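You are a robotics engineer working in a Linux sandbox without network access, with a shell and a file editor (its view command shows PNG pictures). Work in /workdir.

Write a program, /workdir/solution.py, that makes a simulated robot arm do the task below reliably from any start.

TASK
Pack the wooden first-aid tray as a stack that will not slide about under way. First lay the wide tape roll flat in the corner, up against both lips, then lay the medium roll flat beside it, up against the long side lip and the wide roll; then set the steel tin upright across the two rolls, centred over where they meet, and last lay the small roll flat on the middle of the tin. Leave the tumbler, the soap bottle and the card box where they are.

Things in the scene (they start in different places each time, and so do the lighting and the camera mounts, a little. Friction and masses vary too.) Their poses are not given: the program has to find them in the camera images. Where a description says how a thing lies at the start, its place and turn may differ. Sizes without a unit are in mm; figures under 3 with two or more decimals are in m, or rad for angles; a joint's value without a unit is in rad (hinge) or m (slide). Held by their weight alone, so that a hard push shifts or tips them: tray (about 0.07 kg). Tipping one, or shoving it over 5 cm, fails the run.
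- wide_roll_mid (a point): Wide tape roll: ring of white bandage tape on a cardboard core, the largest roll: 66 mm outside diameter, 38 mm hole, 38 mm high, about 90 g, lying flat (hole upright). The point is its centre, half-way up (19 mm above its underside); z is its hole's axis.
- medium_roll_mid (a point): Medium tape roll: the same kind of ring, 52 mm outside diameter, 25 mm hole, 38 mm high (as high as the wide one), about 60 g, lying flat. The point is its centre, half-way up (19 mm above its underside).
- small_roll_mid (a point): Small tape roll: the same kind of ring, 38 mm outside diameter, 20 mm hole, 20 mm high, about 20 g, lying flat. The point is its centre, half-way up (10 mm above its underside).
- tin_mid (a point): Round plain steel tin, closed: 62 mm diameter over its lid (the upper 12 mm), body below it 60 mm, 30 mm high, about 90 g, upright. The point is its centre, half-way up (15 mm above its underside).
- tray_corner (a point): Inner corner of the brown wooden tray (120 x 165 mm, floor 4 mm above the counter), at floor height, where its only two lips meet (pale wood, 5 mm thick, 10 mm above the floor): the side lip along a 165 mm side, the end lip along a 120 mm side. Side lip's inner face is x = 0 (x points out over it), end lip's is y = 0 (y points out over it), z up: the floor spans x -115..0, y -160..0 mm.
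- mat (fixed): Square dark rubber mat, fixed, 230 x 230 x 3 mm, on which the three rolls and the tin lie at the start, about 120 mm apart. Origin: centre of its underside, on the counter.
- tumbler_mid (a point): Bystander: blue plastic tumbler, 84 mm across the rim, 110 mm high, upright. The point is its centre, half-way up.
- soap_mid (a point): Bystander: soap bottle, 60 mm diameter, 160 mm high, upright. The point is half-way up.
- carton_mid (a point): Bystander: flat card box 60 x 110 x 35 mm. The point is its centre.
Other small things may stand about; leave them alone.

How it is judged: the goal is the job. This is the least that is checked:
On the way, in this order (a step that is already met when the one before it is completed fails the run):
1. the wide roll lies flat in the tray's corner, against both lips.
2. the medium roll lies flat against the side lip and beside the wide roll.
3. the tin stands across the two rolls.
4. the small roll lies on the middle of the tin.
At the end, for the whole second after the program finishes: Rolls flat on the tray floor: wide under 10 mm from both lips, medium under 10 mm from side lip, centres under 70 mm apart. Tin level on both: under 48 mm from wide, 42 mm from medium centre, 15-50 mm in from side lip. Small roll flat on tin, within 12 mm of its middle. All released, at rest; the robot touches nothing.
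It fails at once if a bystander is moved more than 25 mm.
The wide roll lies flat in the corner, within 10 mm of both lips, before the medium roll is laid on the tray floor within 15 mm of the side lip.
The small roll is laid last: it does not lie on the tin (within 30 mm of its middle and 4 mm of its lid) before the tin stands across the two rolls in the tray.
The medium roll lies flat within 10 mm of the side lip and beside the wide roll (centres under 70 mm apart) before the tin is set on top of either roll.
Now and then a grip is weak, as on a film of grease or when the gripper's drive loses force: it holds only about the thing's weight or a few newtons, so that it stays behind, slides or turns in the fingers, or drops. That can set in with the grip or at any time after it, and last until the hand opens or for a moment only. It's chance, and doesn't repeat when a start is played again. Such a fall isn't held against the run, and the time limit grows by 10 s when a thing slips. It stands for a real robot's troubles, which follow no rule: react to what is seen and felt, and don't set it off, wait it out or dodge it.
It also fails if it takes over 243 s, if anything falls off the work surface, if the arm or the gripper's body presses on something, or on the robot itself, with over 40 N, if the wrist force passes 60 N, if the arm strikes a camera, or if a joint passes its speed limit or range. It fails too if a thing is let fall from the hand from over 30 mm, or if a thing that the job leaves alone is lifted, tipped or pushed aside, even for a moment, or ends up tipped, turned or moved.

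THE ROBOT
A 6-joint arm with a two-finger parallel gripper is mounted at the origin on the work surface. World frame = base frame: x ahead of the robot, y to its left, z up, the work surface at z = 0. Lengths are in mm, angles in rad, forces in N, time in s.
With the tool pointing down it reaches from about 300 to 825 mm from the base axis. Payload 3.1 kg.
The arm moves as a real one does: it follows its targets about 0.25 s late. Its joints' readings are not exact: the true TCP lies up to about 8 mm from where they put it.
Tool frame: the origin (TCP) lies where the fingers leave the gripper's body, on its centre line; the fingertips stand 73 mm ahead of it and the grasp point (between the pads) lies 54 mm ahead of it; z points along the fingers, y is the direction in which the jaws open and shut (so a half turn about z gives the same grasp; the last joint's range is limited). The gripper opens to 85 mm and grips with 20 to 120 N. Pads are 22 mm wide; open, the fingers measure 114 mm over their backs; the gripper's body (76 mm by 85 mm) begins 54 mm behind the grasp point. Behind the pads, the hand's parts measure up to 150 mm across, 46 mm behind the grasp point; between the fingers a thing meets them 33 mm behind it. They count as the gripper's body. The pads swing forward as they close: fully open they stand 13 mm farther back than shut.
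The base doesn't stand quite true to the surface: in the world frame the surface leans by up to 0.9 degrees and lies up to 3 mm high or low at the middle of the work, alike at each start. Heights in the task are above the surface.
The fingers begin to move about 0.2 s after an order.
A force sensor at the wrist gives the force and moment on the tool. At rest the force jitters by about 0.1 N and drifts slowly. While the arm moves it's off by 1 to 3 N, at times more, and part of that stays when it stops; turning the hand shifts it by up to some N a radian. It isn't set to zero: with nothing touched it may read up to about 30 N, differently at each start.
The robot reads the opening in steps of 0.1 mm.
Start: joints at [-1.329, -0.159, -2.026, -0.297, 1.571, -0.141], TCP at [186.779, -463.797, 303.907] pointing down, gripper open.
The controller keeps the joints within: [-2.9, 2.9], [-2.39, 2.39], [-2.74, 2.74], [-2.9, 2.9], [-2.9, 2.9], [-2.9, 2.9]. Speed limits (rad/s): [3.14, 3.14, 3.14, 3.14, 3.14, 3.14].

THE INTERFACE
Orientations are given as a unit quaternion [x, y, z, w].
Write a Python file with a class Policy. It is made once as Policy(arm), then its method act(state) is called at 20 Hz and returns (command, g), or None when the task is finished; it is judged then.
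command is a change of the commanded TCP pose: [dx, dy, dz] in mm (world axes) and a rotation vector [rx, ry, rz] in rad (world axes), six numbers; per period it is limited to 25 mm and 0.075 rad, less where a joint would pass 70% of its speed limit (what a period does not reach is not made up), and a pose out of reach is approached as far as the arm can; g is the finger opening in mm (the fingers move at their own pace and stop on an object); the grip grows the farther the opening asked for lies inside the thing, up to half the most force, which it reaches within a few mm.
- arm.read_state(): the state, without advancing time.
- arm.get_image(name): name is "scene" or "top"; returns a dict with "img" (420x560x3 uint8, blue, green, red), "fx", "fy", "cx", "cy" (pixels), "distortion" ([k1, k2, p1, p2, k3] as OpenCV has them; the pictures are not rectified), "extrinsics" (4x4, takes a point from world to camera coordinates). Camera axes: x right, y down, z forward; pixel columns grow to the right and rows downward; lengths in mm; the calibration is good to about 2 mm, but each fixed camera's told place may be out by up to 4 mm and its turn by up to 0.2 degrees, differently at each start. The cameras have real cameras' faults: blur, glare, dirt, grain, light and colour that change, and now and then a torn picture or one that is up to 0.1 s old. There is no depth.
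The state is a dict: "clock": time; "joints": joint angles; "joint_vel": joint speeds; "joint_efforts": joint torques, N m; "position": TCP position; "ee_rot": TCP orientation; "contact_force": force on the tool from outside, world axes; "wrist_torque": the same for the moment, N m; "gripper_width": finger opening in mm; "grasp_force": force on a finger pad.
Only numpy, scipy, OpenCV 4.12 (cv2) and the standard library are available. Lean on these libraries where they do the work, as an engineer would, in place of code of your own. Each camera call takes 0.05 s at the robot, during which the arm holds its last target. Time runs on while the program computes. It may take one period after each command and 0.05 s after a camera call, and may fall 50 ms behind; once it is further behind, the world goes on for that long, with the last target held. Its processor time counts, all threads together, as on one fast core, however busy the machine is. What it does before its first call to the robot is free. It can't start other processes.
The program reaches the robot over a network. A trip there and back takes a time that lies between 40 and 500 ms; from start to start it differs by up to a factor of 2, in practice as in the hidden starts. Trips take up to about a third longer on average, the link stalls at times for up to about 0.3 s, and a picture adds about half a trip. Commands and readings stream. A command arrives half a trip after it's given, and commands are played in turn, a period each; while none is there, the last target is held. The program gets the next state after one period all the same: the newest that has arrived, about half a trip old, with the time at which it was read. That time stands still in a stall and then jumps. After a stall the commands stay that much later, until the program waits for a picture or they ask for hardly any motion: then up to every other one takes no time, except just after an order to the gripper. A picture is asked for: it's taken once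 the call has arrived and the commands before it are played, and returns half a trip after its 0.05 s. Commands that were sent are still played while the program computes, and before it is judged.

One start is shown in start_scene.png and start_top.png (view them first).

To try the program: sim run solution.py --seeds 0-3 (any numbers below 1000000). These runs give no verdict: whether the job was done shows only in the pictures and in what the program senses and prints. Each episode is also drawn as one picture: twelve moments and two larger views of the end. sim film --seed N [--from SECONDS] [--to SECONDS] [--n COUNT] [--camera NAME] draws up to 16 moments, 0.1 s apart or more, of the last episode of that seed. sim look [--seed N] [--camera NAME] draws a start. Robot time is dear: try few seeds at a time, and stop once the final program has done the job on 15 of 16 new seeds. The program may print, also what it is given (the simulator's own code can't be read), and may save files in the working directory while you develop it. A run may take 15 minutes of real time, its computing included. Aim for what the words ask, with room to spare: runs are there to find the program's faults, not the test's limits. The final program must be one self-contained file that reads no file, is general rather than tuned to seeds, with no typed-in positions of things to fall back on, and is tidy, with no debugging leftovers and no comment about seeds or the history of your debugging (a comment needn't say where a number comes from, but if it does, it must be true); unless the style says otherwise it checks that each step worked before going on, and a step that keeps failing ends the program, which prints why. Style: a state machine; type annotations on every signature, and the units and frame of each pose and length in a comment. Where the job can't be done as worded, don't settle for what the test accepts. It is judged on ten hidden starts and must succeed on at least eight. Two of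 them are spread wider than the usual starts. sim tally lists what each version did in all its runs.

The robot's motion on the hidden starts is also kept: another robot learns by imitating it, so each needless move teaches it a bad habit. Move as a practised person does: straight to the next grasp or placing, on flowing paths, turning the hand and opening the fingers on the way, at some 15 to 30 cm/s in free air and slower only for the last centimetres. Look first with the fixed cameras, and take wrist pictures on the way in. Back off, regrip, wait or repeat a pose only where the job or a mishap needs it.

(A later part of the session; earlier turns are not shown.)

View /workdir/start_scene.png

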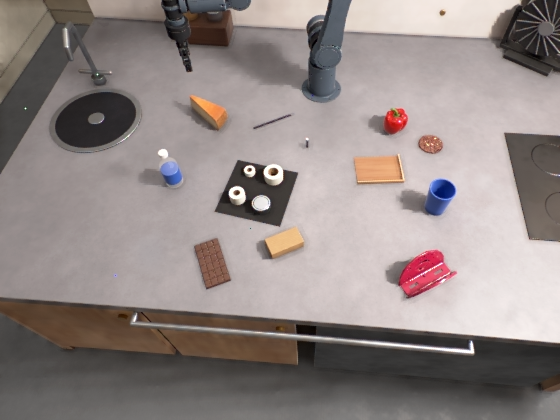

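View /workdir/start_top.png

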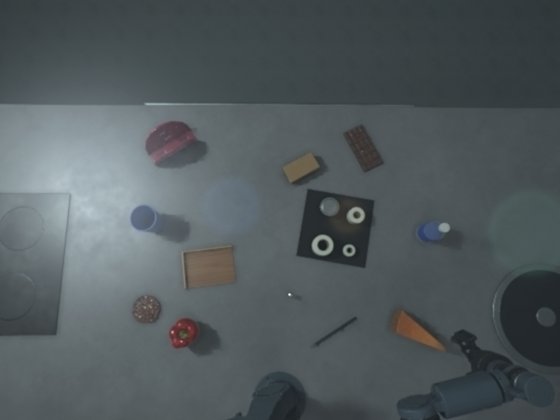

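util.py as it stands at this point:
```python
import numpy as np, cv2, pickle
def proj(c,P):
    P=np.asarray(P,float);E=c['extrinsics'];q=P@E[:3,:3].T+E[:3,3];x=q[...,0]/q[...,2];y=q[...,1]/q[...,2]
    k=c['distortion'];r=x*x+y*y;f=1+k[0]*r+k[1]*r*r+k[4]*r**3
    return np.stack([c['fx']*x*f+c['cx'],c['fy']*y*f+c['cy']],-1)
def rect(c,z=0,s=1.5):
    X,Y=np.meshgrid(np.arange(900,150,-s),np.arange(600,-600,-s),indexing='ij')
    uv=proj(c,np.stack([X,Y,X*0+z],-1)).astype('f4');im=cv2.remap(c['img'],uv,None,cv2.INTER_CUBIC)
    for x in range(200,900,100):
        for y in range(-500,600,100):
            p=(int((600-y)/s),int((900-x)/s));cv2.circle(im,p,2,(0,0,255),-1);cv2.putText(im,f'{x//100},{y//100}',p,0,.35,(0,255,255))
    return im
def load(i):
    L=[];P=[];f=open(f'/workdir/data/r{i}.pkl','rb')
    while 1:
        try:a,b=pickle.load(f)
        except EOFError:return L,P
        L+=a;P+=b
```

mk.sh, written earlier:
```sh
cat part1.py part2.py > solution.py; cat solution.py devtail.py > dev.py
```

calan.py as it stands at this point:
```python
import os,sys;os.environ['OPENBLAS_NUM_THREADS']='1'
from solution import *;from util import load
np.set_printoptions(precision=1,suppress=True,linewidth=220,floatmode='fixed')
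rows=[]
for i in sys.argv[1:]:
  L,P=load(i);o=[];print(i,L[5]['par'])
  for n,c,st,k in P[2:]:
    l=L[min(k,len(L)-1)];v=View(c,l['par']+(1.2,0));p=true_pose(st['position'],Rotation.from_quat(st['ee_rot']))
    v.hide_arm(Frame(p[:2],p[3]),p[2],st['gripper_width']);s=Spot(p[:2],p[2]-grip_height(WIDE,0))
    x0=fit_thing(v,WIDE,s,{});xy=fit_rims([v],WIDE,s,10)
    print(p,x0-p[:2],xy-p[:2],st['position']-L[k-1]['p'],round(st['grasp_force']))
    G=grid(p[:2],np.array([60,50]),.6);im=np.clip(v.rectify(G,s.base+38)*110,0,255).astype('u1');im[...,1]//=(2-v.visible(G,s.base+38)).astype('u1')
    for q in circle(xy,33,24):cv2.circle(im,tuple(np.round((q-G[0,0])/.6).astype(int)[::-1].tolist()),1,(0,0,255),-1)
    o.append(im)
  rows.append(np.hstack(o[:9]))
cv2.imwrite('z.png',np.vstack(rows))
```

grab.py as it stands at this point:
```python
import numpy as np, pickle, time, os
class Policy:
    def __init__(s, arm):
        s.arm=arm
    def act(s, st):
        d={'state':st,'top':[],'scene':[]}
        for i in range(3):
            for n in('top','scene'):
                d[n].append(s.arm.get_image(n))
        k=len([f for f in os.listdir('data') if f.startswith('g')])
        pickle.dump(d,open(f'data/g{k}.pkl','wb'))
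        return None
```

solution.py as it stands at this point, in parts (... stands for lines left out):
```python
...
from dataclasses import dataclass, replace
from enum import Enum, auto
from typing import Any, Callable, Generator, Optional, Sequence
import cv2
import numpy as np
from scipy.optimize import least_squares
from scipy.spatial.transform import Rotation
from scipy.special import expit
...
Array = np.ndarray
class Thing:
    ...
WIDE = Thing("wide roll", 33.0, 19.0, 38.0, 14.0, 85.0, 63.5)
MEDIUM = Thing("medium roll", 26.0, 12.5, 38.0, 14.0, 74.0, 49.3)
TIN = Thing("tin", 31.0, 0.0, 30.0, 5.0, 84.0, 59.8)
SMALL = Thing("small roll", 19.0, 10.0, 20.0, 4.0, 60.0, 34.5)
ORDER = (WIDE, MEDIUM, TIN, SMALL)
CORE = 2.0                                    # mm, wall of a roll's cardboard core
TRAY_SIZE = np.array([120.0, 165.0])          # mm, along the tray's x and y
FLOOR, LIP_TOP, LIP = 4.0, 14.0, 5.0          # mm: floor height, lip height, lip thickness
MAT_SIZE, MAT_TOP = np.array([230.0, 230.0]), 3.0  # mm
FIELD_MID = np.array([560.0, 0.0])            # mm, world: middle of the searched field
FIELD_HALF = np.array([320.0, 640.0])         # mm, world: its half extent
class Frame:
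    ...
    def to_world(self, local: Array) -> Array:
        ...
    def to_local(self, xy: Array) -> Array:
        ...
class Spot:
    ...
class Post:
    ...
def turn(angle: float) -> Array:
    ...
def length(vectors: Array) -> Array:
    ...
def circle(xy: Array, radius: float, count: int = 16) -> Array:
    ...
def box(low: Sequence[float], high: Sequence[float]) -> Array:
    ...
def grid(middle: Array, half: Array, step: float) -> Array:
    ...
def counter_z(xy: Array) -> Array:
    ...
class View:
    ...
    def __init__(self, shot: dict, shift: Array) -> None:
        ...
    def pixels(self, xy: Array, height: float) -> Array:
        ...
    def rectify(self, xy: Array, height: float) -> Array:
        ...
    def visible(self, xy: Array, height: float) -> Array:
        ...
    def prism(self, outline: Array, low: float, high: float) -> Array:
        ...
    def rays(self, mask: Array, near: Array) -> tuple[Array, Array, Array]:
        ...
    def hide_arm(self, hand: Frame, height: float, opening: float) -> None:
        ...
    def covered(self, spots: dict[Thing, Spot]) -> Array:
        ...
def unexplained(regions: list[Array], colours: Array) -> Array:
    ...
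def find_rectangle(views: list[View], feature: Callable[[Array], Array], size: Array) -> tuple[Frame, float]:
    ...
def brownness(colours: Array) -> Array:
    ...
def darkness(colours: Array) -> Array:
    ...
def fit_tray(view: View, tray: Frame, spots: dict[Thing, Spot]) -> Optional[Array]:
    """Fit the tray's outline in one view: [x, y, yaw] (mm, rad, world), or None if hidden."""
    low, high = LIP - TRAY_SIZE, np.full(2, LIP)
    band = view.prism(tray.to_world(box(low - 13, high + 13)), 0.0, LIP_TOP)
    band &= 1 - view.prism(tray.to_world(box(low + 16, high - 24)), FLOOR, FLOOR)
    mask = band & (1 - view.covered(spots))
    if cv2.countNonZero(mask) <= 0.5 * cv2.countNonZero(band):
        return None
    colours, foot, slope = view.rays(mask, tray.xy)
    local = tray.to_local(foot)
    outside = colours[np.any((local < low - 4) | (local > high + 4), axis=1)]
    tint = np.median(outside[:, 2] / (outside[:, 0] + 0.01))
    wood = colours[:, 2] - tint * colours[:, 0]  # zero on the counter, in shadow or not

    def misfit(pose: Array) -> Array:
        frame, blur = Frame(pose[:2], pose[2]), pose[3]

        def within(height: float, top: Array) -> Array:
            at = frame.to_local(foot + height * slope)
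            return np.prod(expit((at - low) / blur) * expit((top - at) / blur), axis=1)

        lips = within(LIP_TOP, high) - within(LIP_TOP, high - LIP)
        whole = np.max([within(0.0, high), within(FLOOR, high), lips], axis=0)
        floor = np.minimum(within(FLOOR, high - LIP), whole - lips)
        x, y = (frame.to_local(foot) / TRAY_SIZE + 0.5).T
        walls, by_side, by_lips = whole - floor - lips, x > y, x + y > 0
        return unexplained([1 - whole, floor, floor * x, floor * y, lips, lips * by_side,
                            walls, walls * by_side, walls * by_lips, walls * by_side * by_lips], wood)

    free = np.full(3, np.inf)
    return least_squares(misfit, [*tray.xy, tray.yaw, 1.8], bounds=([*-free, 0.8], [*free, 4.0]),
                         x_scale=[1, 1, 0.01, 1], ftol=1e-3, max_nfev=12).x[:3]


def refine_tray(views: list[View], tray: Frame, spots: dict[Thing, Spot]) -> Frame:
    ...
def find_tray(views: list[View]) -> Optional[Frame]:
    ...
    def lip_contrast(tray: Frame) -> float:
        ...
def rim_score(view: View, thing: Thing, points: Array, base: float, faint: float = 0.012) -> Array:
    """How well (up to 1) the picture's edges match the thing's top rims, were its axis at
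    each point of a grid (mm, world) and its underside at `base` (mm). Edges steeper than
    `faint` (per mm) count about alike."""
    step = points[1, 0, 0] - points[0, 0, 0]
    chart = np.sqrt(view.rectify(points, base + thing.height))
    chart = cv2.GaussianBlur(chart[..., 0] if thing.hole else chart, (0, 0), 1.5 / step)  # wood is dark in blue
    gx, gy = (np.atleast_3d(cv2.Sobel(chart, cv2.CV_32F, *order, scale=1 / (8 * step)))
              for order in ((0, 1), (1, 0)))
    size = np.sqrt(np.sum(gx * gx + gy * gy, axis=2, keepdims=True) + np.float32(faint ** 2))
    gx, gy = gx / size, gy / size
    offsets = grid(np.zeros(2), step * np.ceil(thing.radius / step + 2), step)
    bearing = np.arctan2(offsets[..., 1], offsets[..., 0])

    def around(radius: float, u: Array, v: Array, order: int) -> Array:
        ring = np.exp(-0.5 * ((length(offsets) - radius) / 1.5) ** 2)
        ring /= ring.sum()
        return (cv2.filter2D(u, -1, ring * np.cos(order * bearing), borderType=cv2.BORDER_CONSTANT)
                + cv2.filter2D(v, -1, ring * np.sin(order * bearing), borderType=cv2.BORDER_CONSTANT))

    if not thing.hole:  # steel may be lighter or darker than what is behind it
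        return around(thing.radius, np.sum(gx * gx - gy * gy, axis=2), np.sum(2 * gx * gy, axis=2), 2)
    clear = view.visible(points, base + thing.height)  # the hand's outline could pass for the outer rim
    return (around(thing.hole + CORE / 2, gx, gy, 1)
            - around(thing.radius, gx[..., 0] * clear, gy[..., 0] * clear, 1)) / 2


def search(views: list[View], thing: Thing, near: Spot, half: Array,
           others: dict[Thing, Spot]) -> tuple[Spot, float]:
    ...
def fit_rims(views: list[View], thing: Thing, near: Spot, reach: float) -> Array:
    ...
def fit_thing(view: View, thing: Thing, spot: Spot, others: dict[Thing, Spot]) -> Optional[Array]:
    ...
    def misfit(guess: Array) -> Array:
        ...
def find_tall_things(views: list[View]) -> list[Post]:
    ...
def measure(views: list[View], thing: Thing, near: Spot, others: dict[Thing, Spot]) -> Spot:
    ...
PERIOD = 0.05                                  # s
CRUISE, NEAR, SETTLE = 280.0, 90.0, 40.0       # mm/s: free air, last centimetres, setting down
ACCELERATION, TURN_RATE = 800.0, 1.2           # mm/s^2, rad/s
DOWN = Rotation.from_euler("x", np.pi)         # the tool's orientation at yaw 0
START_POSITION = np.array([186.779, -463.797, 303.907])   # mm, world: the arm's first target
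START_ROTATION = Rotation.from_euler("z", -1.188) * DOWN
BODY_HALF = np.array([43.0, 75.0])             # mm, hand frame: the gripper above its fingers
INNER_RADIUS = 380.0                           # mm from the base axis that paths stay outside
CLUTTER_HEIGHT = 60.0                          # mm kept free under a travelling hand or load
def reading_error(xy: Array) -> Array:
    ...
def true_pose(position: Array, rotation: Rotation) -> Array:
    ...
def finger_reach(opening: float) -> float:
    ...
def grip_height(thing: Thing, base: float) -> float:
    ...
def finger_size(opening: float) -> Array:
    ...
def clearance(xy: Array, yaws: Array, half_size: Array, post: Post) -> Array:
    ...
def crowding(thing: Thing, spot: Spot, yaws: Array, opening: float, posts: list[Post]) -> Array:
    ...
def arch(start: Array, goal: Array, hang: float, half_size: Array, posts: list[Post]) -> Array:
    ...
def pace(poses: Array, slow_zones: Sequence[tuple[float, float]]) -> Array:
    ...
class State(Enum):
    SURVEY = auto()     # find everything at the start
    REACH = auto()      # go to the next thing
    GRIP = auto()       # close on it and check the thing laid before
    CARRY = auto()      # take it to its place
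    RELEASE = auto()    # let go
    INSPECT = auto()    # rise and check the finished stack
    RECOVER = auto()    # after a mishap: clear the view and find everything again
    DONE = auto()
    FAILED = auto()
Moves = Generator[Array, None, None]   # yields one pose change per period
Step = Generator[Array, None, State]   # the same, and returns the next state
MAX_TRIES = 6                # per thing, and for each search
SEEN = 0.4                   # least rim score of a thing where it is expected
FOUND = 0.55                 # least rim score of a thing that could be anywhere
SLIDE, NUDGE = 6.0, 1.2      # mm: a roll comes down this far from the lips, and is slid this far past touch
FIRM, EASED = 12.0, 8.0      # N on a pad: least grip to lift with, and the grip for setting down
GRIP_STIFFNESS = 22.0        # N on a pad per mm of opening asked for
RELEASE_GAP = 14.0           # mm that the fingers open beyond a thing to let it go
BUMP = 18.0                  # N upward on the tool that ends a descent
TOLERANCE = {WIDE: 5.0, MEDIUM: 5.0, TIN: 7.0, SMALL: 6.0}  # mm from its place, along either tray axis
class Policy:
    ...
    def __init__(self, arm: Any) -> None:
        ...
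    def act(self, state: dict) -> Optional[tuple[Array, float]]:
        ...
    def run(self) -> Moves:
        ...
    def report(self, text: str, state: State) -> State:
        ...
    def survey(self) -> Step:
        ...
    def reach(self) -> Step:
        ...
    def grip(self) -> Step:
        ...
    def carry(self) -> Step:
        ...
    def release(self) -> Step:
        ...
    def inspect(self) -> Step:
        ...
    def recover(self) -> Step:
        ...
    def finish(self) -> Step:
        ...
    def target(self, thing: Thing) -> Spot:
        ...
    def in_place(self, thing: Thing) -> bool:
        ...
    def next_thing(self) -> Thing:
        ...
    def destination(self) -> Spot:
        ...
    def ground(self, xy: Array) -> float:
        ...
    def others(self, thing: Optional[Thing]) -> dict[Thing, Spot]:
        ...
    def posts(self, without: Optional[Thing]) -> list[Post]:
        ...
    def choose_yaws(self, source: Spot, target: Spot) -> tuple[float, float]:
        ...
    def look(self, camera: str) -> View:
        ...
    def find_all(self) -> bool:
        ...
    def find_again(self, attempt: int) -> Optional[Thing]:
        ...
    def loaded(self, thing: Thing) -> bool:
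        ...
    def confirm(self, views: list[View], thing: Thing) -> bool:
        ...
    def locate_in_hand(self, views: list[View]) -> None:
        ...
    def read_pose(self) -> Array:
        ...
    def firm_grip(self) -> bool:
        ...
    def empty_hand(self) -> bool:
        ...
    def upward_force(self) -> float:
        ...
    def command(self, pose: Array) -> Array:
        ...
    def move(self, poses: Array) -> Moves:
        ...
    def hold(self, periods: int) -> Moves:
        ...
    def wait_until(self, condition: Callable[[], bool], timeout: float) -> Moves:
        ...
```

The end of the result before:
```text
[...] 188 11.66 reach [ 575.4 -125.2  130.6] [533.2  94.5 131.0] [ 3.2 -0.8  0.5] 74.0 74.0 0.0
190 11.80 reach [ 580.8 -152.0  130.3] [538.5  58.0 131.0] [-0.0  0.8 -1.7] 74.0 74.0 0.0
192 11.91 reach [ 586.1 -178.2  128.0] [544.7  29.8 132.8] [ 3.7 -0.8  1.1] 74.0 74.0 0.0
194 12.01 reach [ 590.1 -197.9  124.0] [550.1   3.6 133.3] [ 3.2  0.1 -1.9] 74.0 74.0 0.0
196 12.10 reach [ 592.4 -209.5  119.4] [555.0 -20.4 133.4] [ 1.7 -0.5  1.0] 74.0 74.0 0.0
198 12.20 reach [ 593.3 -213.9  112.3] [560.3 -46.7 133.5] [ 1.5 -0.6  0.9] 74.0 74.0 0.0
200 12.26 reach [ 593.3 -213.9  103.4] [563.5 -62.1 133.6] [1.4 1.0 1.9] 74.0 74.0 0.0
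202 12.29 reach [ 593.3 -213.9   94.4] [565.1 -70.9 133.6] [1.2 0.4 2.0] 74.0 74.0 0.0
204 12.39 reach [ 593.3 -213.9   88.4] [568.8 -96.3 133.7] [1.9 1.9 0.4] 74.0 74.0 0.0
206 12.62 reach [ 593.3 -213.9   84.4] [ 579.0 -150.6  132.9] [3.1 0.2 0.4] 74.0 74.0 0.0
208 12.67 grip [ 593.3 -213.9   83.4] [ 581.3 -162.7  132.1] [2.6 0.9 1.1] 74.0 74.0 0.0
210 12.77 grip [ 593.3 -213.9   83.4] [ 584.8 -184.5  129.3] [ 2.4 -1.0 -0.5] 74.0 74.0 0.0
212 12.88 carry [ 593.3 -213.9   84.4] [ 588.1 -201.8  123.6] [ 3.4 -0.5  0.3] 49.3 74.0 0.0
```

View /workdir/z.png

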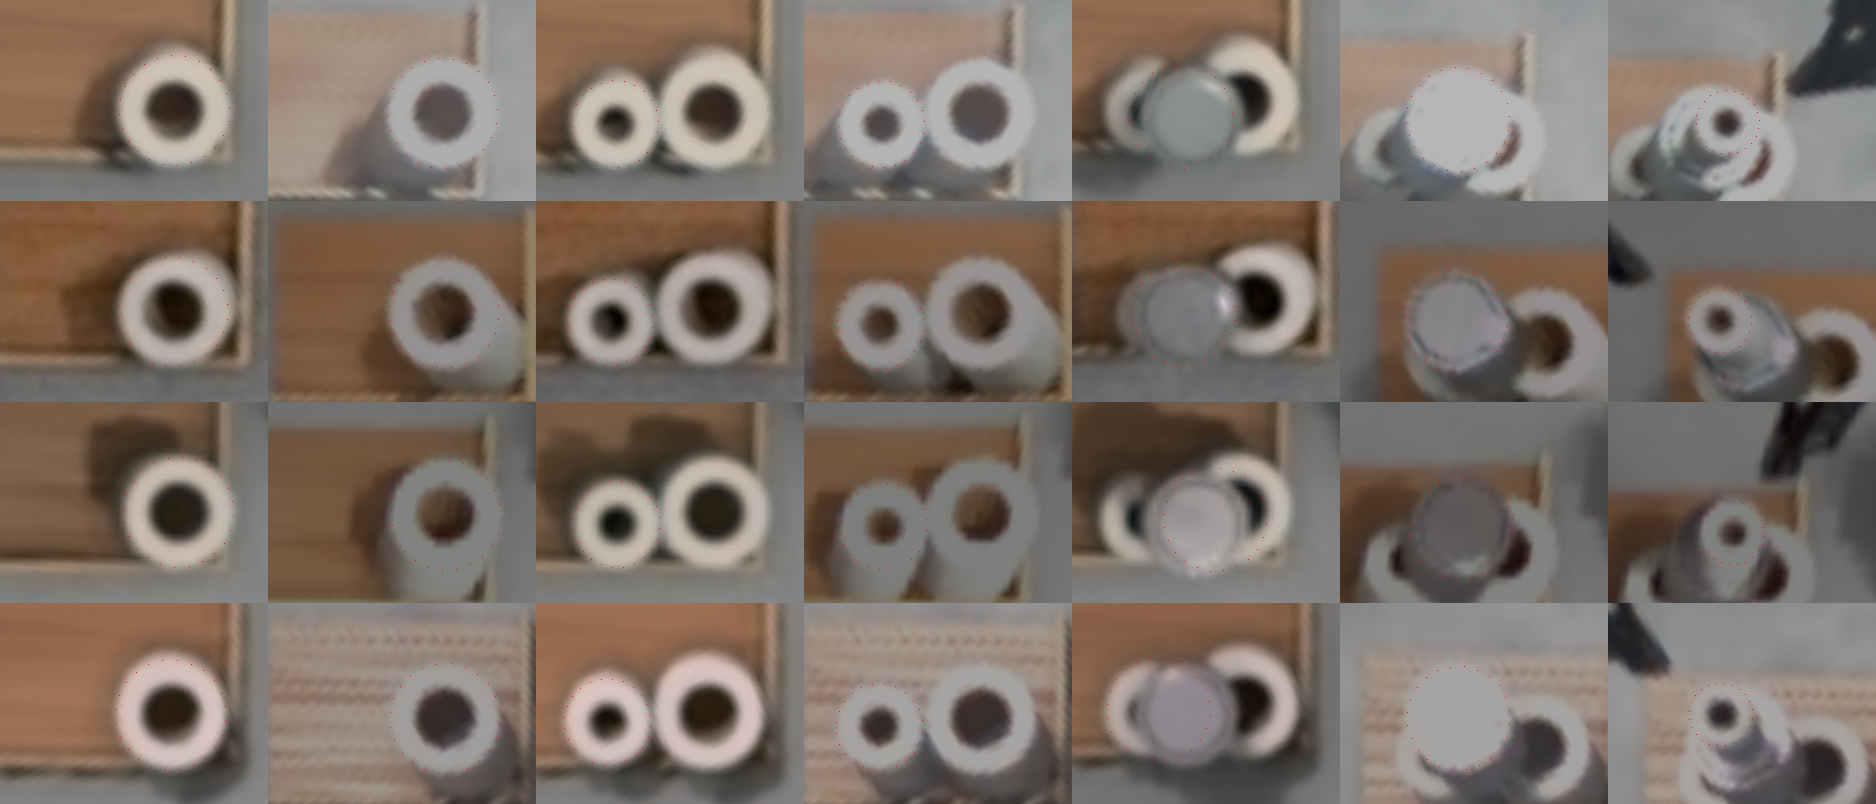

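```bash
cd /workdir; for i in 94371 25457 42422 37008; do cp data/r$i.pkl data/ra$i.pkl; done; python3 - <<'E'
s=open('part1.py').read()
s=s.replace("""        frame, blur = Frame(pose[:2], pose[2]), pose[3]
""","""        frame, blur, bloom = Frame(pose[:2], pose[2]), pose[3], pose[4]
""").replace("expit((at - low) / blur) * expit((top - at) / blur)","expit((at - low + bloom) / blur) * expit((top - at) / blur)")
s=s.replace("tray.yaw, 1.8], bounds=([*-free, 0.8], [*free, 4.0])","tray.yaw, 1.8, 0.0], bounds=([*-free, 0.8, -2.0], [*free, 4.0, 2.0])").replace("[1, 1, 0.01, 1]","[1, 1, 0.01, 1, 1]")
open('p1b.py','w').write(s)
open('p1c.py','w').write(s.replace("(top - at) / blur","(top - at + bloom) / blur"))
E
cat > t2.py <<'E'
import os,sys;os.environ['OPENBLAS_NUM_THREADS']='1'
import solution,p1b,p1c
from solution import *;from util import load
np.set_printoptions(precision=1,suppress=True,linewidth=220,floatmode='fixed')
TH={t.name:t for t in ORDER}
src=open('solution.py').read()
var={}
for r,w in((31,1.5),(29.5,1.5),(28,1.5),(29,2.5),(28,3)):
    m={'__name__':'solution'};exec(src.replace("around(thing.radius, np.sum",f"around({r}, np.sum").replace("radius) / 1.5)",f"radius) / {w})"),m);var[r,w]=m
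for i in 'a94371 a25457 a42422 a37008 o92383'.split():
  L,P=load(i)
  for n,c,st,k in P:
    l=L[min(max(k-1,3),len(L)-1)];v=View(c,l['par']*(-1 if n=='top' else 1));S={TH[a]:Spot(*b) for a,b in l['spots'].items()};F=Frame(*l['tray'])
    if l['thing'][0] in'wmt' and i[0]=='a':
      w=fit_thing(v,WIDE,S[WIDE],{})
      o=[m.fit_tray(v,F,S) for m in(solution,p1b,p1c)]
      if k==0 or l['thing'][0]!='w':print(i,n[:3],l['thing'][:4],*[t*[1,1,57] for t in o],*[Frame(t[:2],t[2]).to_local(w)+33 for t in o if k])
    if l['thing'][0]=='s' and l['ph']=='grip' or k==0:
      o=[]
      for m in var.values():
        s,sc=m['search']([v],TIN,S[TIN],np.full(2,15.),{});o+=[m['fit_rims']([v],TIN,s,7)-S[TIN].xy,'%.2f'%sc]
      print('   TIN',k,n[:3],*o)
E
python3 t2.py | sort -s -k1,1
```

```bash
cd /workdir; mkdir -p looks; for s in $(seq 100 159); do for c in top scene; do f=$(sim look --seed $s --camera $c | awk '{print $2}'); mv $f looks/${s}_$c.png; done; done; ls looks | wc -l
```

```text
   TIN 0 top [ 0.1 -0.2] 0.97 [ 0.1 -0.2] 0.96 [-2.3 -1.1] 0.92 [-0.7 -0.2] 0.93 [-2.0 -0.1] 0.90
   TIN 0 sce [ 0.8 -0.5] 0.96 [ 0.9 -0.9] 0.95 [1.4 4.3] 0.89 [ 1.0 -0.4] 0.90 [1.0 1.3] 0.87
   TIN 419 top [ 2.8 -7.2] 0.40 [ 1.5 -0.6] 0.46 [-2.0 -1.7] 0.59 [-1.1 -1.8] 0.47 [-1.7 -2.0] 0.52
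   TIN 419 sce [ 1.5 -1.0] 0.73 [ 2.5 -1.0] 0.70 [ 5.8 -1.2] 0.55 [ 3.3 -1.4] 0.59 [ 4.9 -1.7] 0.49
   TIN 0 top [-0.8 -0.7] 0.98 [-1.0 -0.9] 0.96 [-4.8  3.0] 0.90 [-1.6 -0.1] 0.92 [-2.5  1.8] 0.89
   TIN 0 sce [ 0.5 -0.5] 0.94 [ 0.4 -0.6] 0.89 [3.9 2.4] 0.80 [ 0.9 -0.3] 0.83 [2.3 0.5] 0.76
   TIN 525 top [-3.4 -3.3] 0.42 [-3.8 -1.1] 0.43 [-3.9  2.5] 0.50 [-4.4  1.2] 0.41 [-4.3  2.0] 0.44
   TIN 525 sce [ 0.1 -2.5] 0.69 [ 2.6 -0.6] 0.68 [4.6 0.1] 0.71 [ 3.4 -0.0] 0.66 [4.0 0.4] 0.65
   TIN 0 top [-0.9 -0.6] 0.97 [-1.0 -0.7] 0.93 [-1.5  3.2] 0.87 [-1.0  0.1] 0.90 [-0.8  1.9] 0.85
   TIN 0 sce [-0.1 -0.9] 0.91 [-0.3 -0.9] 0.86 [4.1 2.4] 0.77 [ 1.0 -0.3] 0.80 [3.2 1.4] 0.75
   TIN 497 top [-0.6 13.3] 0.58 [3.6 1.9] 0.58 [ 5.5 -2.0] 0.59 [4.1 1.0] 0.55 [4.9 0.2] 0.55
   TIN 497 sce [ 5.4 -0.9] 0.52 [ 6.5 -0.9] 0.55 [8.4 0.2] 0.54 [ 7.4 -0.8] 0.49 [ 8.4 -0.6] 0.47
   TIN 0 top [-0.1  0.1] 0.97 [-0.1  0.4] 0.95 [-2.1  2.1] 0.91 [-0.6  0.3] 0.92 [-1.5  0.2] 0.88
   TIN 0 sce [2.3 0.4] 0.88 [2.3 0.3] 0.89 [ 4.1 -0.8] 0.87 [3.1 0.1] 0.86 [ 3.5 -0.5] 0.84
   TIN 491 top [-12.9 -12.7] 0.67 [-5.0 -5.6] 0.65 [-6.0 -5.8] 0.65 [-5.5 -5.1] 0.62 [-5.7 -3.8] 0.58
   TIN 491 sce [-1.1 -0.9] 0.57 [ 1.8 -0.6] 0.49 [ 4.3 -0.5] 0.41 [ 2.5 -0.6] 0.43 [ 3.8 -0.6] 0.37
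   TIN 0 top [0.1 0.0] 0.98 [ 0.1 -0.0] 0.96 [-4.3  1.8] 0.93 [-0.9  0.2] 0.94 [-2.4  1.1] 0.91
   TIN 0 sce [-1.3  0.4] 0.80 [-0.9  0.4] 0.80 [0.9 3.9] 0.80 [0.5 1.4] 0.77 [1.1 2.2] 0.74
   TIN 768 top [-8.6 -3.6] 0.57 [-7.3 -2.1] 0.57 [-9.4  2.1] 0.58 [-8.2 -1.6] 0.55 [-8.8  0.2] 0.55
   TIN 768 sce [-7.5 -1.9] 0.68 [-7.6 -1.3] 0.70 [-6.8 -0.0] 0.65 [-7.4 -1.0] 0.64 [-7.0 -0.2] 0.60
a25457 top wide [ 510.1 -253.9  -23.4] [ 512.2 -252.9  -23.4] [ 511.2 -253.2  -23.4]
a25457 sce wide [ 509.2 -253.4  -23.4] [ 509.2 -253.4  -23.4] [ 509.2 -253.4  -23.4]
a25457 top medi [ 512.4 -252.5  -22.6] [ 514.7 -251.6  -22.6] [ 514.7 -251.6  -22.7] [-0.6 -3.5] [-2.4 -5.3] [-2.4 -5.3]
a25457 sce medi [ 512.5 -253.2  -23.4] [ 512.6 -253.2  -23.4] [ 512.6 -253.2  -23.4] [ 0.0 -1.8] [-0.0 -1.8] [ 0.0 -1.8]
a25457 top tin [ 514.5 -254.6  -23.5] [ 516.1 -254.1  -23.5] [ 515.2 -254.4  -23.5] [-1.8 -2.5] [-3.0 -3.7] [-2.3 -3.0]
a25457 sce tin [ 513.6 -253.9  -23.2] [ 514.5 -253.7  -23.2] [ 514.0 -253.9  -23.2] [-0.1 -1.0] [-0.9 -1.6] [-0.5 -1.2]
a37008 top wide [615.8 -74.2 -23.9] [617.4 -73.4 -23.9] [616.4 -73.8 -23.9]
a37008 sce wide [614.9 -77.7 -24.2] [615.7 -77.4 -24.2] [615.2 -77.6 -24.2]
a37008 top medi [616.8 -73.5 -23.6] [619.2 -72.2 -23.6] [618.5 -72.3 -23.5] [ 0.1 -4.6] [-1.7 -6.7] [-1.1 -6.3]
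a37008 sce medi [615.9 -77.5 -23.8] [616.4 -77.3 -23.7] [616.1 -77.4 -23.7] [ 2.0 -0.9] [ 1.7 -1.4] [ 1.9 -1.1]
a37008 top tin [617.3 -73.9 -23.8] [619.8 -72.8 -23.7] [619.8 -72.8 -23.7] [ 0.0 -3.7] [-1.8 -5.8] [-1.9 -5.7]
a37008 sce tin [616.1 -77.0 -23.5] [615.3 -77.3 -23.5] [615.8 -77.1 -23.5] [ 2.3 -0.8] [ 3.0 -0.2] [ 2.5 -0.6]
a42422 top wide [515.6 347.4   4.5] [515.8 347.5   4.5] [515.7 347.3   4.5]
a42422 sce wide [515.3 344.9   4.5] [515.5 345.1   4.5] [515.4 345.0   4.5]
a42422 top medi [519.3 350.1   4.1] [519.6 350.4   4.1] [519.3 350.0   4.1] [-1.0  0.0] [-1.5 -0.2] [-1.1  0.1]
a42422 sce medi [518.5 348.1   3.8] [518.5 348.1   3.8] [518.5 348.1   3.8] [ 0.6 -0.4] [ 0.6 -0.4] [ 0.6 -0.4]
a42422 top tin [520.7 353.6   5.6] [522.3 355.6   5.6] [522.5 356.8   5.7] [-1.2  0.2] [-3.0 -1.6] [-3.3 -2.8]
a42422 sce tin [520.4 351.5   5.5] [520.4 351.5   5.5] [520.4 351.5   5.5] [-0.3 -0.3] [-0.4 -0.3] [-0.4 -0.3]
a94371 top wide [580.9 325.5  25.8] [581.0 325.9  25.8] [580.9 325.5  25.8]
a94371 sce wide [581.5 323.9  25.5] [581.3 323.7  25.5] [581.4 323.9  25.5]
a94371 top medi [582.1 328.9  26.4] [583.6 332.1  26.3] [583.6 332.1  26.3] [-0.8 -2.6] [-3.6 -4.9] [-3.5 -4.9]
a94371 sce medi [581.6 327.5  26.0] [581.5 327.6  26.0] [581.6 327.6  26.0] [ 0.6 -2.6] [ 0.6 -2.8] [ 0.6 -2.8]
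a94371 top tin [584.1 328.0  26.3] [584.9 329.6  26.3] [584.7 328.8  26.3] [ 0.3 -0.5] [-1.1 -1.6] [-0.5 -0.9]
a94371 sce tin [583.5 328.5  26.5] [582.6 327.2  26.5] [582.2 328.3  26.5] [ 1.0 -2.1] [ 2.4 -1.3] [ 2.3 -2.5]
```

```text
120
```

```bash
cd /workdir; sed -i 's/around(thing.radius, np.sum/around(thing.radius - 1.0, np.sum/' part1.py; sh mk.sh; cat > t3.py <<'E'
import os,sys;os.environ['OPENBLAS_NUM_THREADS']='1'
from solution import *;from util import load
np.set_printoptions(precision=1,suppress=True,linewidth=220,floatmode='fixed')
TH={t.name:t for t in ORDER}
src=open('solution.py').read()
reg=src[src.index("[1 - whole, floor"):src.index(", wood)")]
V={'base':src,
'free':src.replace("box(low + 16, high - 24)","box(low + 16, high + 60)").replace("box(low - 13, high + 13)), 0.0, LIP_TOP","box(low - 13, high - 20)), 0.0, FLOOR"),
'nowall':src.replace(reg,"[1-whole,floor,floor*x,floor*y,lips,walls,walls*by_side]"),
'blue':src.replace("wood = colours[:, 2] - tint * colours[:, 0]","wood = np.c_[colours[:, 2] - tint * colours[:, 0],.7*colours[:,1]]").replace("[1 - whole, floor","[1 - whole,(1-whole)*x,(1-whole)*y, floor"),
'ridge':src.replace(reg,"[1-whole,whole,whole*x,whole*y,.03*lips,.03*lips*by_side,.03*walls,.03*walls*by_side,.03*walls*by_lips,.03*walls*by_side*by_lips]"),
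}
M={}
for k,s in V.items():M[k]={'__name__':'solution'};exec(s,M[k])
print(*M);A=[]
for i in sys.argv[1:]:
  L,P=load(i)
  for n,c,st,k in P[3:]:
    l=L[k-1];v=View(c,l['par']*(-1 if n=='top' else 1));S={TH[a]:Spot(*b) for a,b in l['spots'].items()};F=Frame(*l['tray'])
    if l['thing'][0] in'mt':
      w=fit_thing(v,WIDE,S[WIDE],{});o=[m['fit_tray'](v,F,S) for m in M.values()];A.append([Frame(t[:2],t[2]).to_local(w)+33 for t in o])
      print(i,n[:3],*A[-1],search([v],TIN,Spot(F.to_world([-29,-66]),42),np.full(2,15.),{})[1] if l['thing']=='tin' else '')
print(*np.mean(A,0));print(*np.std(A,0))
E
python3 t3.py a94371 a25457 a42422 a37008
cat > mklooks.py <<'E'
from util import *
import glob
D=[pickle.load(open(f'data/g{k}.pkl','rb')) for k in range(12)]
sift=cv2.SIFT_create(contrastThreshold=.02);cl=cv2.createCLAHE(2,(4,4))
ft=lambda im:sift.detectAndCompute(cl.apply(cv2.GaussianBlur(cv2.cvtColor(im,6),(0,0),.8)),None)
def K(c):return np.array([[c['fx'],0,c['cx']],[0,c['fy'],c['cy']],[0,0,1]])
REF={}
for n in('top','scene'):
  REF[n]=[]
  for d in D:
    c=d[n][0];k,de=ft(c['img']);u=cv2.undistortPoints(np.array([p.pt for p in k])[:,None],K(c),c['distortion'])[:,0];E=c['extrinsics'];e=-E[:3,:3].T@E[:3,3];r=np.c_[u,np.ones(len(u))]@E[:3,:3];REF[n].append((e+r*((5-e[2])/r[:,2:]),de))
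out={}
for s in range(100,160):
  o={}
  for n in REF:
    im=cv2.imread(f'looks/{s}_{n}.png');k,de=ft(im);X=[];U=[];c=D[0][n][0]
    for W,dr in REF[n]:
      for a,b in cv2.BFMatcher().knnMatch(dr,de,k=2):
        w=W[a.queryIdx]
        if a.distance<.8*b.distance and w[0]<980 and not(350<w[0]<740 and abs(w[1])<620):X.append(w);U.append(k[a.trainIdx].pt)
    ok,r,t,inl=cv2.solvePnPRansac(np.array(X),np.array(U),K(c),c['distortion'],iterationsCount=2000,reprojectionError=3,flags=cv2.SOLVEPNP_AP3P)
    r,t=cv2.solvePnPRefineLM(np.array(X)[inl[:,0]],np.array(U)[inl[:,0]],K(c),c['distortion'],cv2.Rodrigues(c['extrinsics'][:3,:3])[0],c['extrinsics'][:3,3:].copy())
    E=np.eye(4);E[:3,:3]=cv2.Rodrigues(r)[0];E[:3,3]=t[:,0];o[n]=dict(c,img=im,extrinsics=E)
  out[s]=o
pickle.dump(out,open('data/looks.pkl','wb'))
E
python3 mklooks.py; cat > t4.py <<'E'
import os,sys;os.environ['OPENBLAS_NUM_THREADS']='1'
from solution import *;import pickle
np.set_printoptions(precision=0,suppress=True,linewidth=220)
class A:
    def get_image(s,n):return s.d[n]
    def read_state(s):return dict(position=START_POSITION,ee_rot=START_ROTATION.as_quat(),gripper_width=85)
ims=[]
for k,d in pickle.load(open('data/looks.pkl','rb')).items():
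    a=A();a.d=d;p=Policy(a);ok=p.find_all();V=[p.look('top'),p.look('scene')]
    print(k,ok,p.parallax*2,p.tray.xy,round(p.tray.yaw*57),'rise %.2f'%find_rectangle(V,brownness,TRAY_SIZE)[1],[int(100*search(V,t,s,np.full(2,9.),{})[1]) for t,s in p.spots.items()],*[t.xy for t in p.tall])
    im=d['top']['img'].copy();v=V[0];pl=lambda x,h,c=True:cv2.polylines(im,[np.int32(v.pixels(x,h)*8)],c,(0,0,255),1,16,3)
    for t,s in p.spots.items():pl(circle(s.xy,t.radius+5),t.height)
    pl(p.tray.to_world([(-115,10),(10,10),(10,-160)]),14,False)
    for t in p.tall:pl(circle(t.xy,t.radius),65)
    ims.append(im[140:330,90:480])
for j in(0,1):cv2.imwrite(f'm{j}.png',np.vstack([np.hstack(ims[i:i+5]) for i in range(30*j,30*j+30,5)]))
E
python3 t4.py
```

```text
base free nowall blue ridge
a94371 top [-0.8 -2.6] [-0.1 -1.1] [-0.3 -2.6] [ 1.2 -0.3] [-1.2 -3.3] 
a94371 sce [ 0.6 -2.6] [ 0.4 -1.7] [ 0.6 -1.9] [-0.1 -2.6] [ 0.7 -2.6] 
a94371 top [ 0.3 -0.5] [ 0.1 -0.9] [ 1.8 -0.6] [1.0 0.1] [-1.7 -1.6] 0.4652048161743903
a94371 sce [ 1.0 -2.1] [ 0.6 -3.5] [ 0.6 -1.5] [-1.0 -3.0] [ 0.6 -2.1] 0.4855781954795562
a25457 top [-0.6 -3.5] [-0.2 -2.9] [-0.5 -3.5] [ 0.4 -4.6] [-0.5 -3.8] 
a25457 sce [ 0.0 -1.8] [-0.1 -1.7] [ 0.0 -1.7] [-0.2 -1.9] [ 0.4 -1.7] 
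a25457 top [-1.8 -2.5] [-1.2 -2.6] [-1.7 -2.5] [-0.2 -3.9] [-1.5 -3.1] 0.5197154805634303
a25457 sce [-0.1 -1.0] [-0.3 -1.2] [-0.2 -0.9] [-0.5 -1.8] [ 0.3 -1.1] 0.5083950295827291
a42422 top [-1.0  0.0] [-1.1  0.8] [-1.2  0.2] [0.7 0.2] [-1.9 -1.6] 
a42422 sce [ 0.6 -0.4] [ 0.7 -0.7] [ 0.6 -0.6] [-0.4  0.4] [ 0.2 -0.1] 
a42422 top [-1.2  0.2] [-0.8  1.0] [-1.6 -1.4] [0.8 0.9] [-2.3 -1.7] 0.5034046133556132
a42422 sce [-0.3 -0.3] [ 0.0 -0.3] [-0.5 -0.1] [-1.1  0.6] [-0.7  0.3] 0.3066666339356149
a37008 top [ 0.1 -4.6] [ 0.4 -3.5] [-0.8 -4.1] [-3.9 -4.3] [-0.1 -4.4] 
a37008 sce [ 2.0 -0.9] [ 2.6 -0.9] [ 2.4 -0.9] [ 2.5 -0.8] [ 2.5 -1.0] 
a37008 top [ 0.0 -3.7] [ 0.6 -3.2] [-0.4 -3.5] [-3.5 -4.0] [-0.3 -3.6] 0.5318577784166204
a37008 sce [ 2.3 -0.8] [ 2.3 -0.9] [ 3.1 -0.8] [ 1.6 -0.8] [ 2.8 -1.2] 0.3294525813181912
[ 0.1 -1.7] [ 0.2 -1.5] [ 0.1 -1.7] [-0.2 -1.6] [-0.2 -2.0]
[1.1 1.4] [1.0 1.3] [1.3 1.3] [1.6 1.8] [1.4 1.3]
100 True [0. 1.] [ 664. -106.] -26 rise 0.18 [97, 96, 92, 96] [ 457. -465.] [517. 506.]
101 True [-4. 15.] [613. 293.] 5 rise 0.18 [85, 89, 83, 96] [ 479. -474.] [550. 471.]
102 True [-5.  2.] [ 592. -112.] -11 rise 0.19 [96, 96, 92, 96] [452. 475.] [ 558. -444.]
103 True [-1. 15.] [654. 248.] 21 rise 0.12 [90, 90, 85, 92] [457. 460.] [ 557. -492.]
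104 True [-6.  5.] [641. -63.] -22 rise 0.19 [96, 95, 92, 87] [534. 462.] [ 544. -505.]
105 True [ 2. -3.] [ 674. -190.] 0 rise 0.17 [85, 87, 82, 95] [ 441. -477.] [559. 435.]
106 True [2. 4.] [596. 231.] -2 rise 0.20 [90, 91, 89, 96] [ 494. -452.] [500. 502.]
107 True [-1.  6.] [522. -97.] 14 rise 0.17 [94, 87, 87, 96] [ 502. -430.] [524. 487.]
108 True [-1.  1.] [706. -65.] -8 rise 0.18 [83, 86, 84, 96] [490. 490.] [ 506. -482.]
109 True [-5.  8.] [496. 275.] -10 rise 0.19 [93, 95, 90, 85] [ 454. -462.] [504. 495.]
110 False [0. 0.] [0. 0.] 0 rise 0.16 [71, 65]
111 True [-2.  0.] [ 617. -197.] 9 rise 0.15 [95, 96, 93, 95] [490. 448.] [ 575. -483.]
112 False [0. 0.] [0. 0.] 0 rise 0.19 []
113 True [ 5. -6.] [ 644. -165.] 6 rise 0.17 [95, 95, 90, 95] [ 454. -429.] [499. 499.]
114 True [2. 3.] [637. 262.] 12 rise 0.18 [95, 93, 90, 94] [504. 488.] [ 533. -480.]
115 True [ 3. -8.] [600. 286.] 18 rise 0.18 [88, 88, 84, 84] [483. 477.] [ 500. -423.]
116 True [-3. -1.] [478.  19.] 26 rise 0.20 [93, 90, 87, 94] [488. 467.] [ 570. -477.]
117 True [-1.  0.] [ 616. -125.] -8 rise 0.19 [90, 89, 88, 95] [415. 478.] [ 455. -513.]
118 True [8. 1.] [627. 183.] -16 rise 0.14 [72, 78, 71, 93] [475. 488.] [ 489. -420.]
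119 True [  1. -16.] [ 596. -159.] -21 rise 0.11 [89, 90, 83, 93] [ 473. -472.] [528. 460.]
120 True [-7.  7.] [635. -48.] 8 rise 0.15 [87, 91, 88, 95] [ 487. -432.] [505. 457.]
121 True [  2. -10.] [ 534. -153.] 5 rise 0.16 [87, 88, 83, 93] [479. 508.] [ 512. -443.]
122 True [-12.   1.] [ 585. -243.] -17 rise 0.17 [88, 87, 86, 95] [459. 481.] [ 530. -459.]
123 True [-2.  4.] [588. 165.] -18 rise 0.18 [87, 84, 83, 78] [504. 522.] [ 568. -446.]
124 True [1. 2.] [466. 362.] 14 rise 0.15 [95, 94, 87, 85] [568. 457.]
125 True [ 7. -3.] [667. -91.] -18 rise 0.19 [87, 91, 86, 94] [468. 481.] [ 572. -424.]
126 True [1. 4.] [493. -36.] 27 rise 0.18 [91, 92, 89, 95] [480. 489.] [ 556. -504.]
127 True [-0.  2.] [543. -72.] 23 rise 0.19 [95, 95, 91, 95] [ 446. -463.] [499. 454.]
128 True [ 0. -2.] [476. 289.] -5 rise 0.18 [95, 95, 89, 96] [523. 440.] [ 566. -474.]
129 True [-5.  3.] [603. 231.] 23 rise 0.17 [96, 97, 89, 94] [429. 500.] [ 467. -485.]
130 True [6. 0.] [536. 229.] -5 rise 0.23 [92, 92, 86, 94] [ 435. -458.] [445. 470.]
131 True [-0.  2.] [ 615. -102.] -20 rise 0.18 [96, 96, 90, 95] [ 495. -453.] [528. 497.]
132 True [5. 4.] [503. 326.] 22 rise 0.19 [93, 95, 89, 95] [462. 495.] [ 548. -492.]
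133 True [0. 1.] [719. -24.] 4 rise 0.17 [89, 93, 89, 95] [442. 476.] [ 504. -418.]
134 True [-2.  6.] [470. 236.] 16 rise 0.17 [95, 96, 90, 93] [ 440. -497.] [535. 461.]
135 True [-4.  6.] [ 593. -106.] 28 rise 0.18 [96, 97, 91, 95] [521. 510.] [ 561. -486.]
136 True [-12.   2.] [ 473. -133.] -7 rise 0.19 [94, 92, 89, 92] [ 519. -481.] [522. 493.]
137 True [1. 3.] [ 508. -128.] 7 rise 0.16 [93, 93, 87, 94] [434. 478.] [ 432. -501.]
138 True [  0. -10.] [544. -87.] 25 rise 0.16 [92, 91, 88, 92] [ 474. -459.] [586. 486.]
139 True [-9.  3.] [563. -35.] -24 rise 0.18 [95, 95, 90, 94] [417. 516.] [ 450. -425.]
140 True [ 7. -9.] [585. -97.] -16 rise 0.15 [95, 94, 88, 94] [485. 518.] [ 504. -421.]
141 True [-2. -1.] [655. 223.] -18 rise 0.19 [94, 92, 90, 94] [ 456. -450.] [460. 455.]
142 True [1. 2.] [511. 382.] 26 rise 0.18 [94, 94, 89, 93] [531. 500.] [ 539. -478.]
143 True [-7.  9.] [ 535. -157.] 9 rise 0.21 [94, 94, 89, 87] [524. 497.] [ 536. -443.]
144 True [-2. -9.] [597. 211.] -23 rise 0.13 [88, 90, 88, 93] [ 429. -446.] [510. 478.]
145 True [-4. -3.] [ 653. -189.] -16 rise 0.20 [90, 79, 85, 89] [ 439. -445.] [513. 483.]
146 True [-6. -5.] [ 567. -212.] -9 rise 0.12 [72, 74, 72, 92] [456. 507.]
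147 True [-0.  2.] [524. 274.] 3 rise 0.16 [93, 93, 87, 96] [ 458. -451.] [512. 510.]
148 True [ 3. -2.] [562. 360.] 10 rise 0.16 [92, 91, 88, 94] [ 508. -454.] [556. 439.]
149 True [-7.  7.] [ 566. -163.] 13 rise 0.16 [95, 95, 92, 93] [ 426. -442.] [500. 503.]
150 True [-7. 14.] [571. -76.] -9 rise 0.09 [89, 90, 85, 89] [455. 465.] [ 539. -436.]
151 True [-1.  4.] [660. 180.] 10 rise 0.18 [93, 93, 88, 94] [508. 457.] [ 558. -511.]
152 True [ 2. -8.] [627. 275.] 2 rise 0.15 [95, 94, 88, 94] [431. 480.] [ 537. -493.]
153 True [-1.  3.] [591. -88.] 20 rise 0.18 [94, 96, 91, 88] [515. 477.] [ 544. -471.]
154 False [0. 0.] [0. 0.] 0 rise 0.15 []
155 True [10.  6.] [627. -98.] 8 rise 0.17 [80, 83, 82, 94] [ 455. -470.] [526. 470.]
156 True [-3.  1.] [503. 144.] -25 rise 0.18 [96, 96, 90, 89] [503. 499.]
157 True [3. 5.] [634. 194.] -17 rise 0.20 [95, 96, 91, 95] [ 530. -438.] [526. 499.]
158 True [-4.  3.] [551. 261.] 5 rise 0.21 [96, 94, 91, 89] [465. 446.] [ 530. -463.]
159 True [-1.  8.] [594. 245.] -12 rise 0.15 [91, 92, 87, 94] [ 449. -483.] [531. 480.]
```

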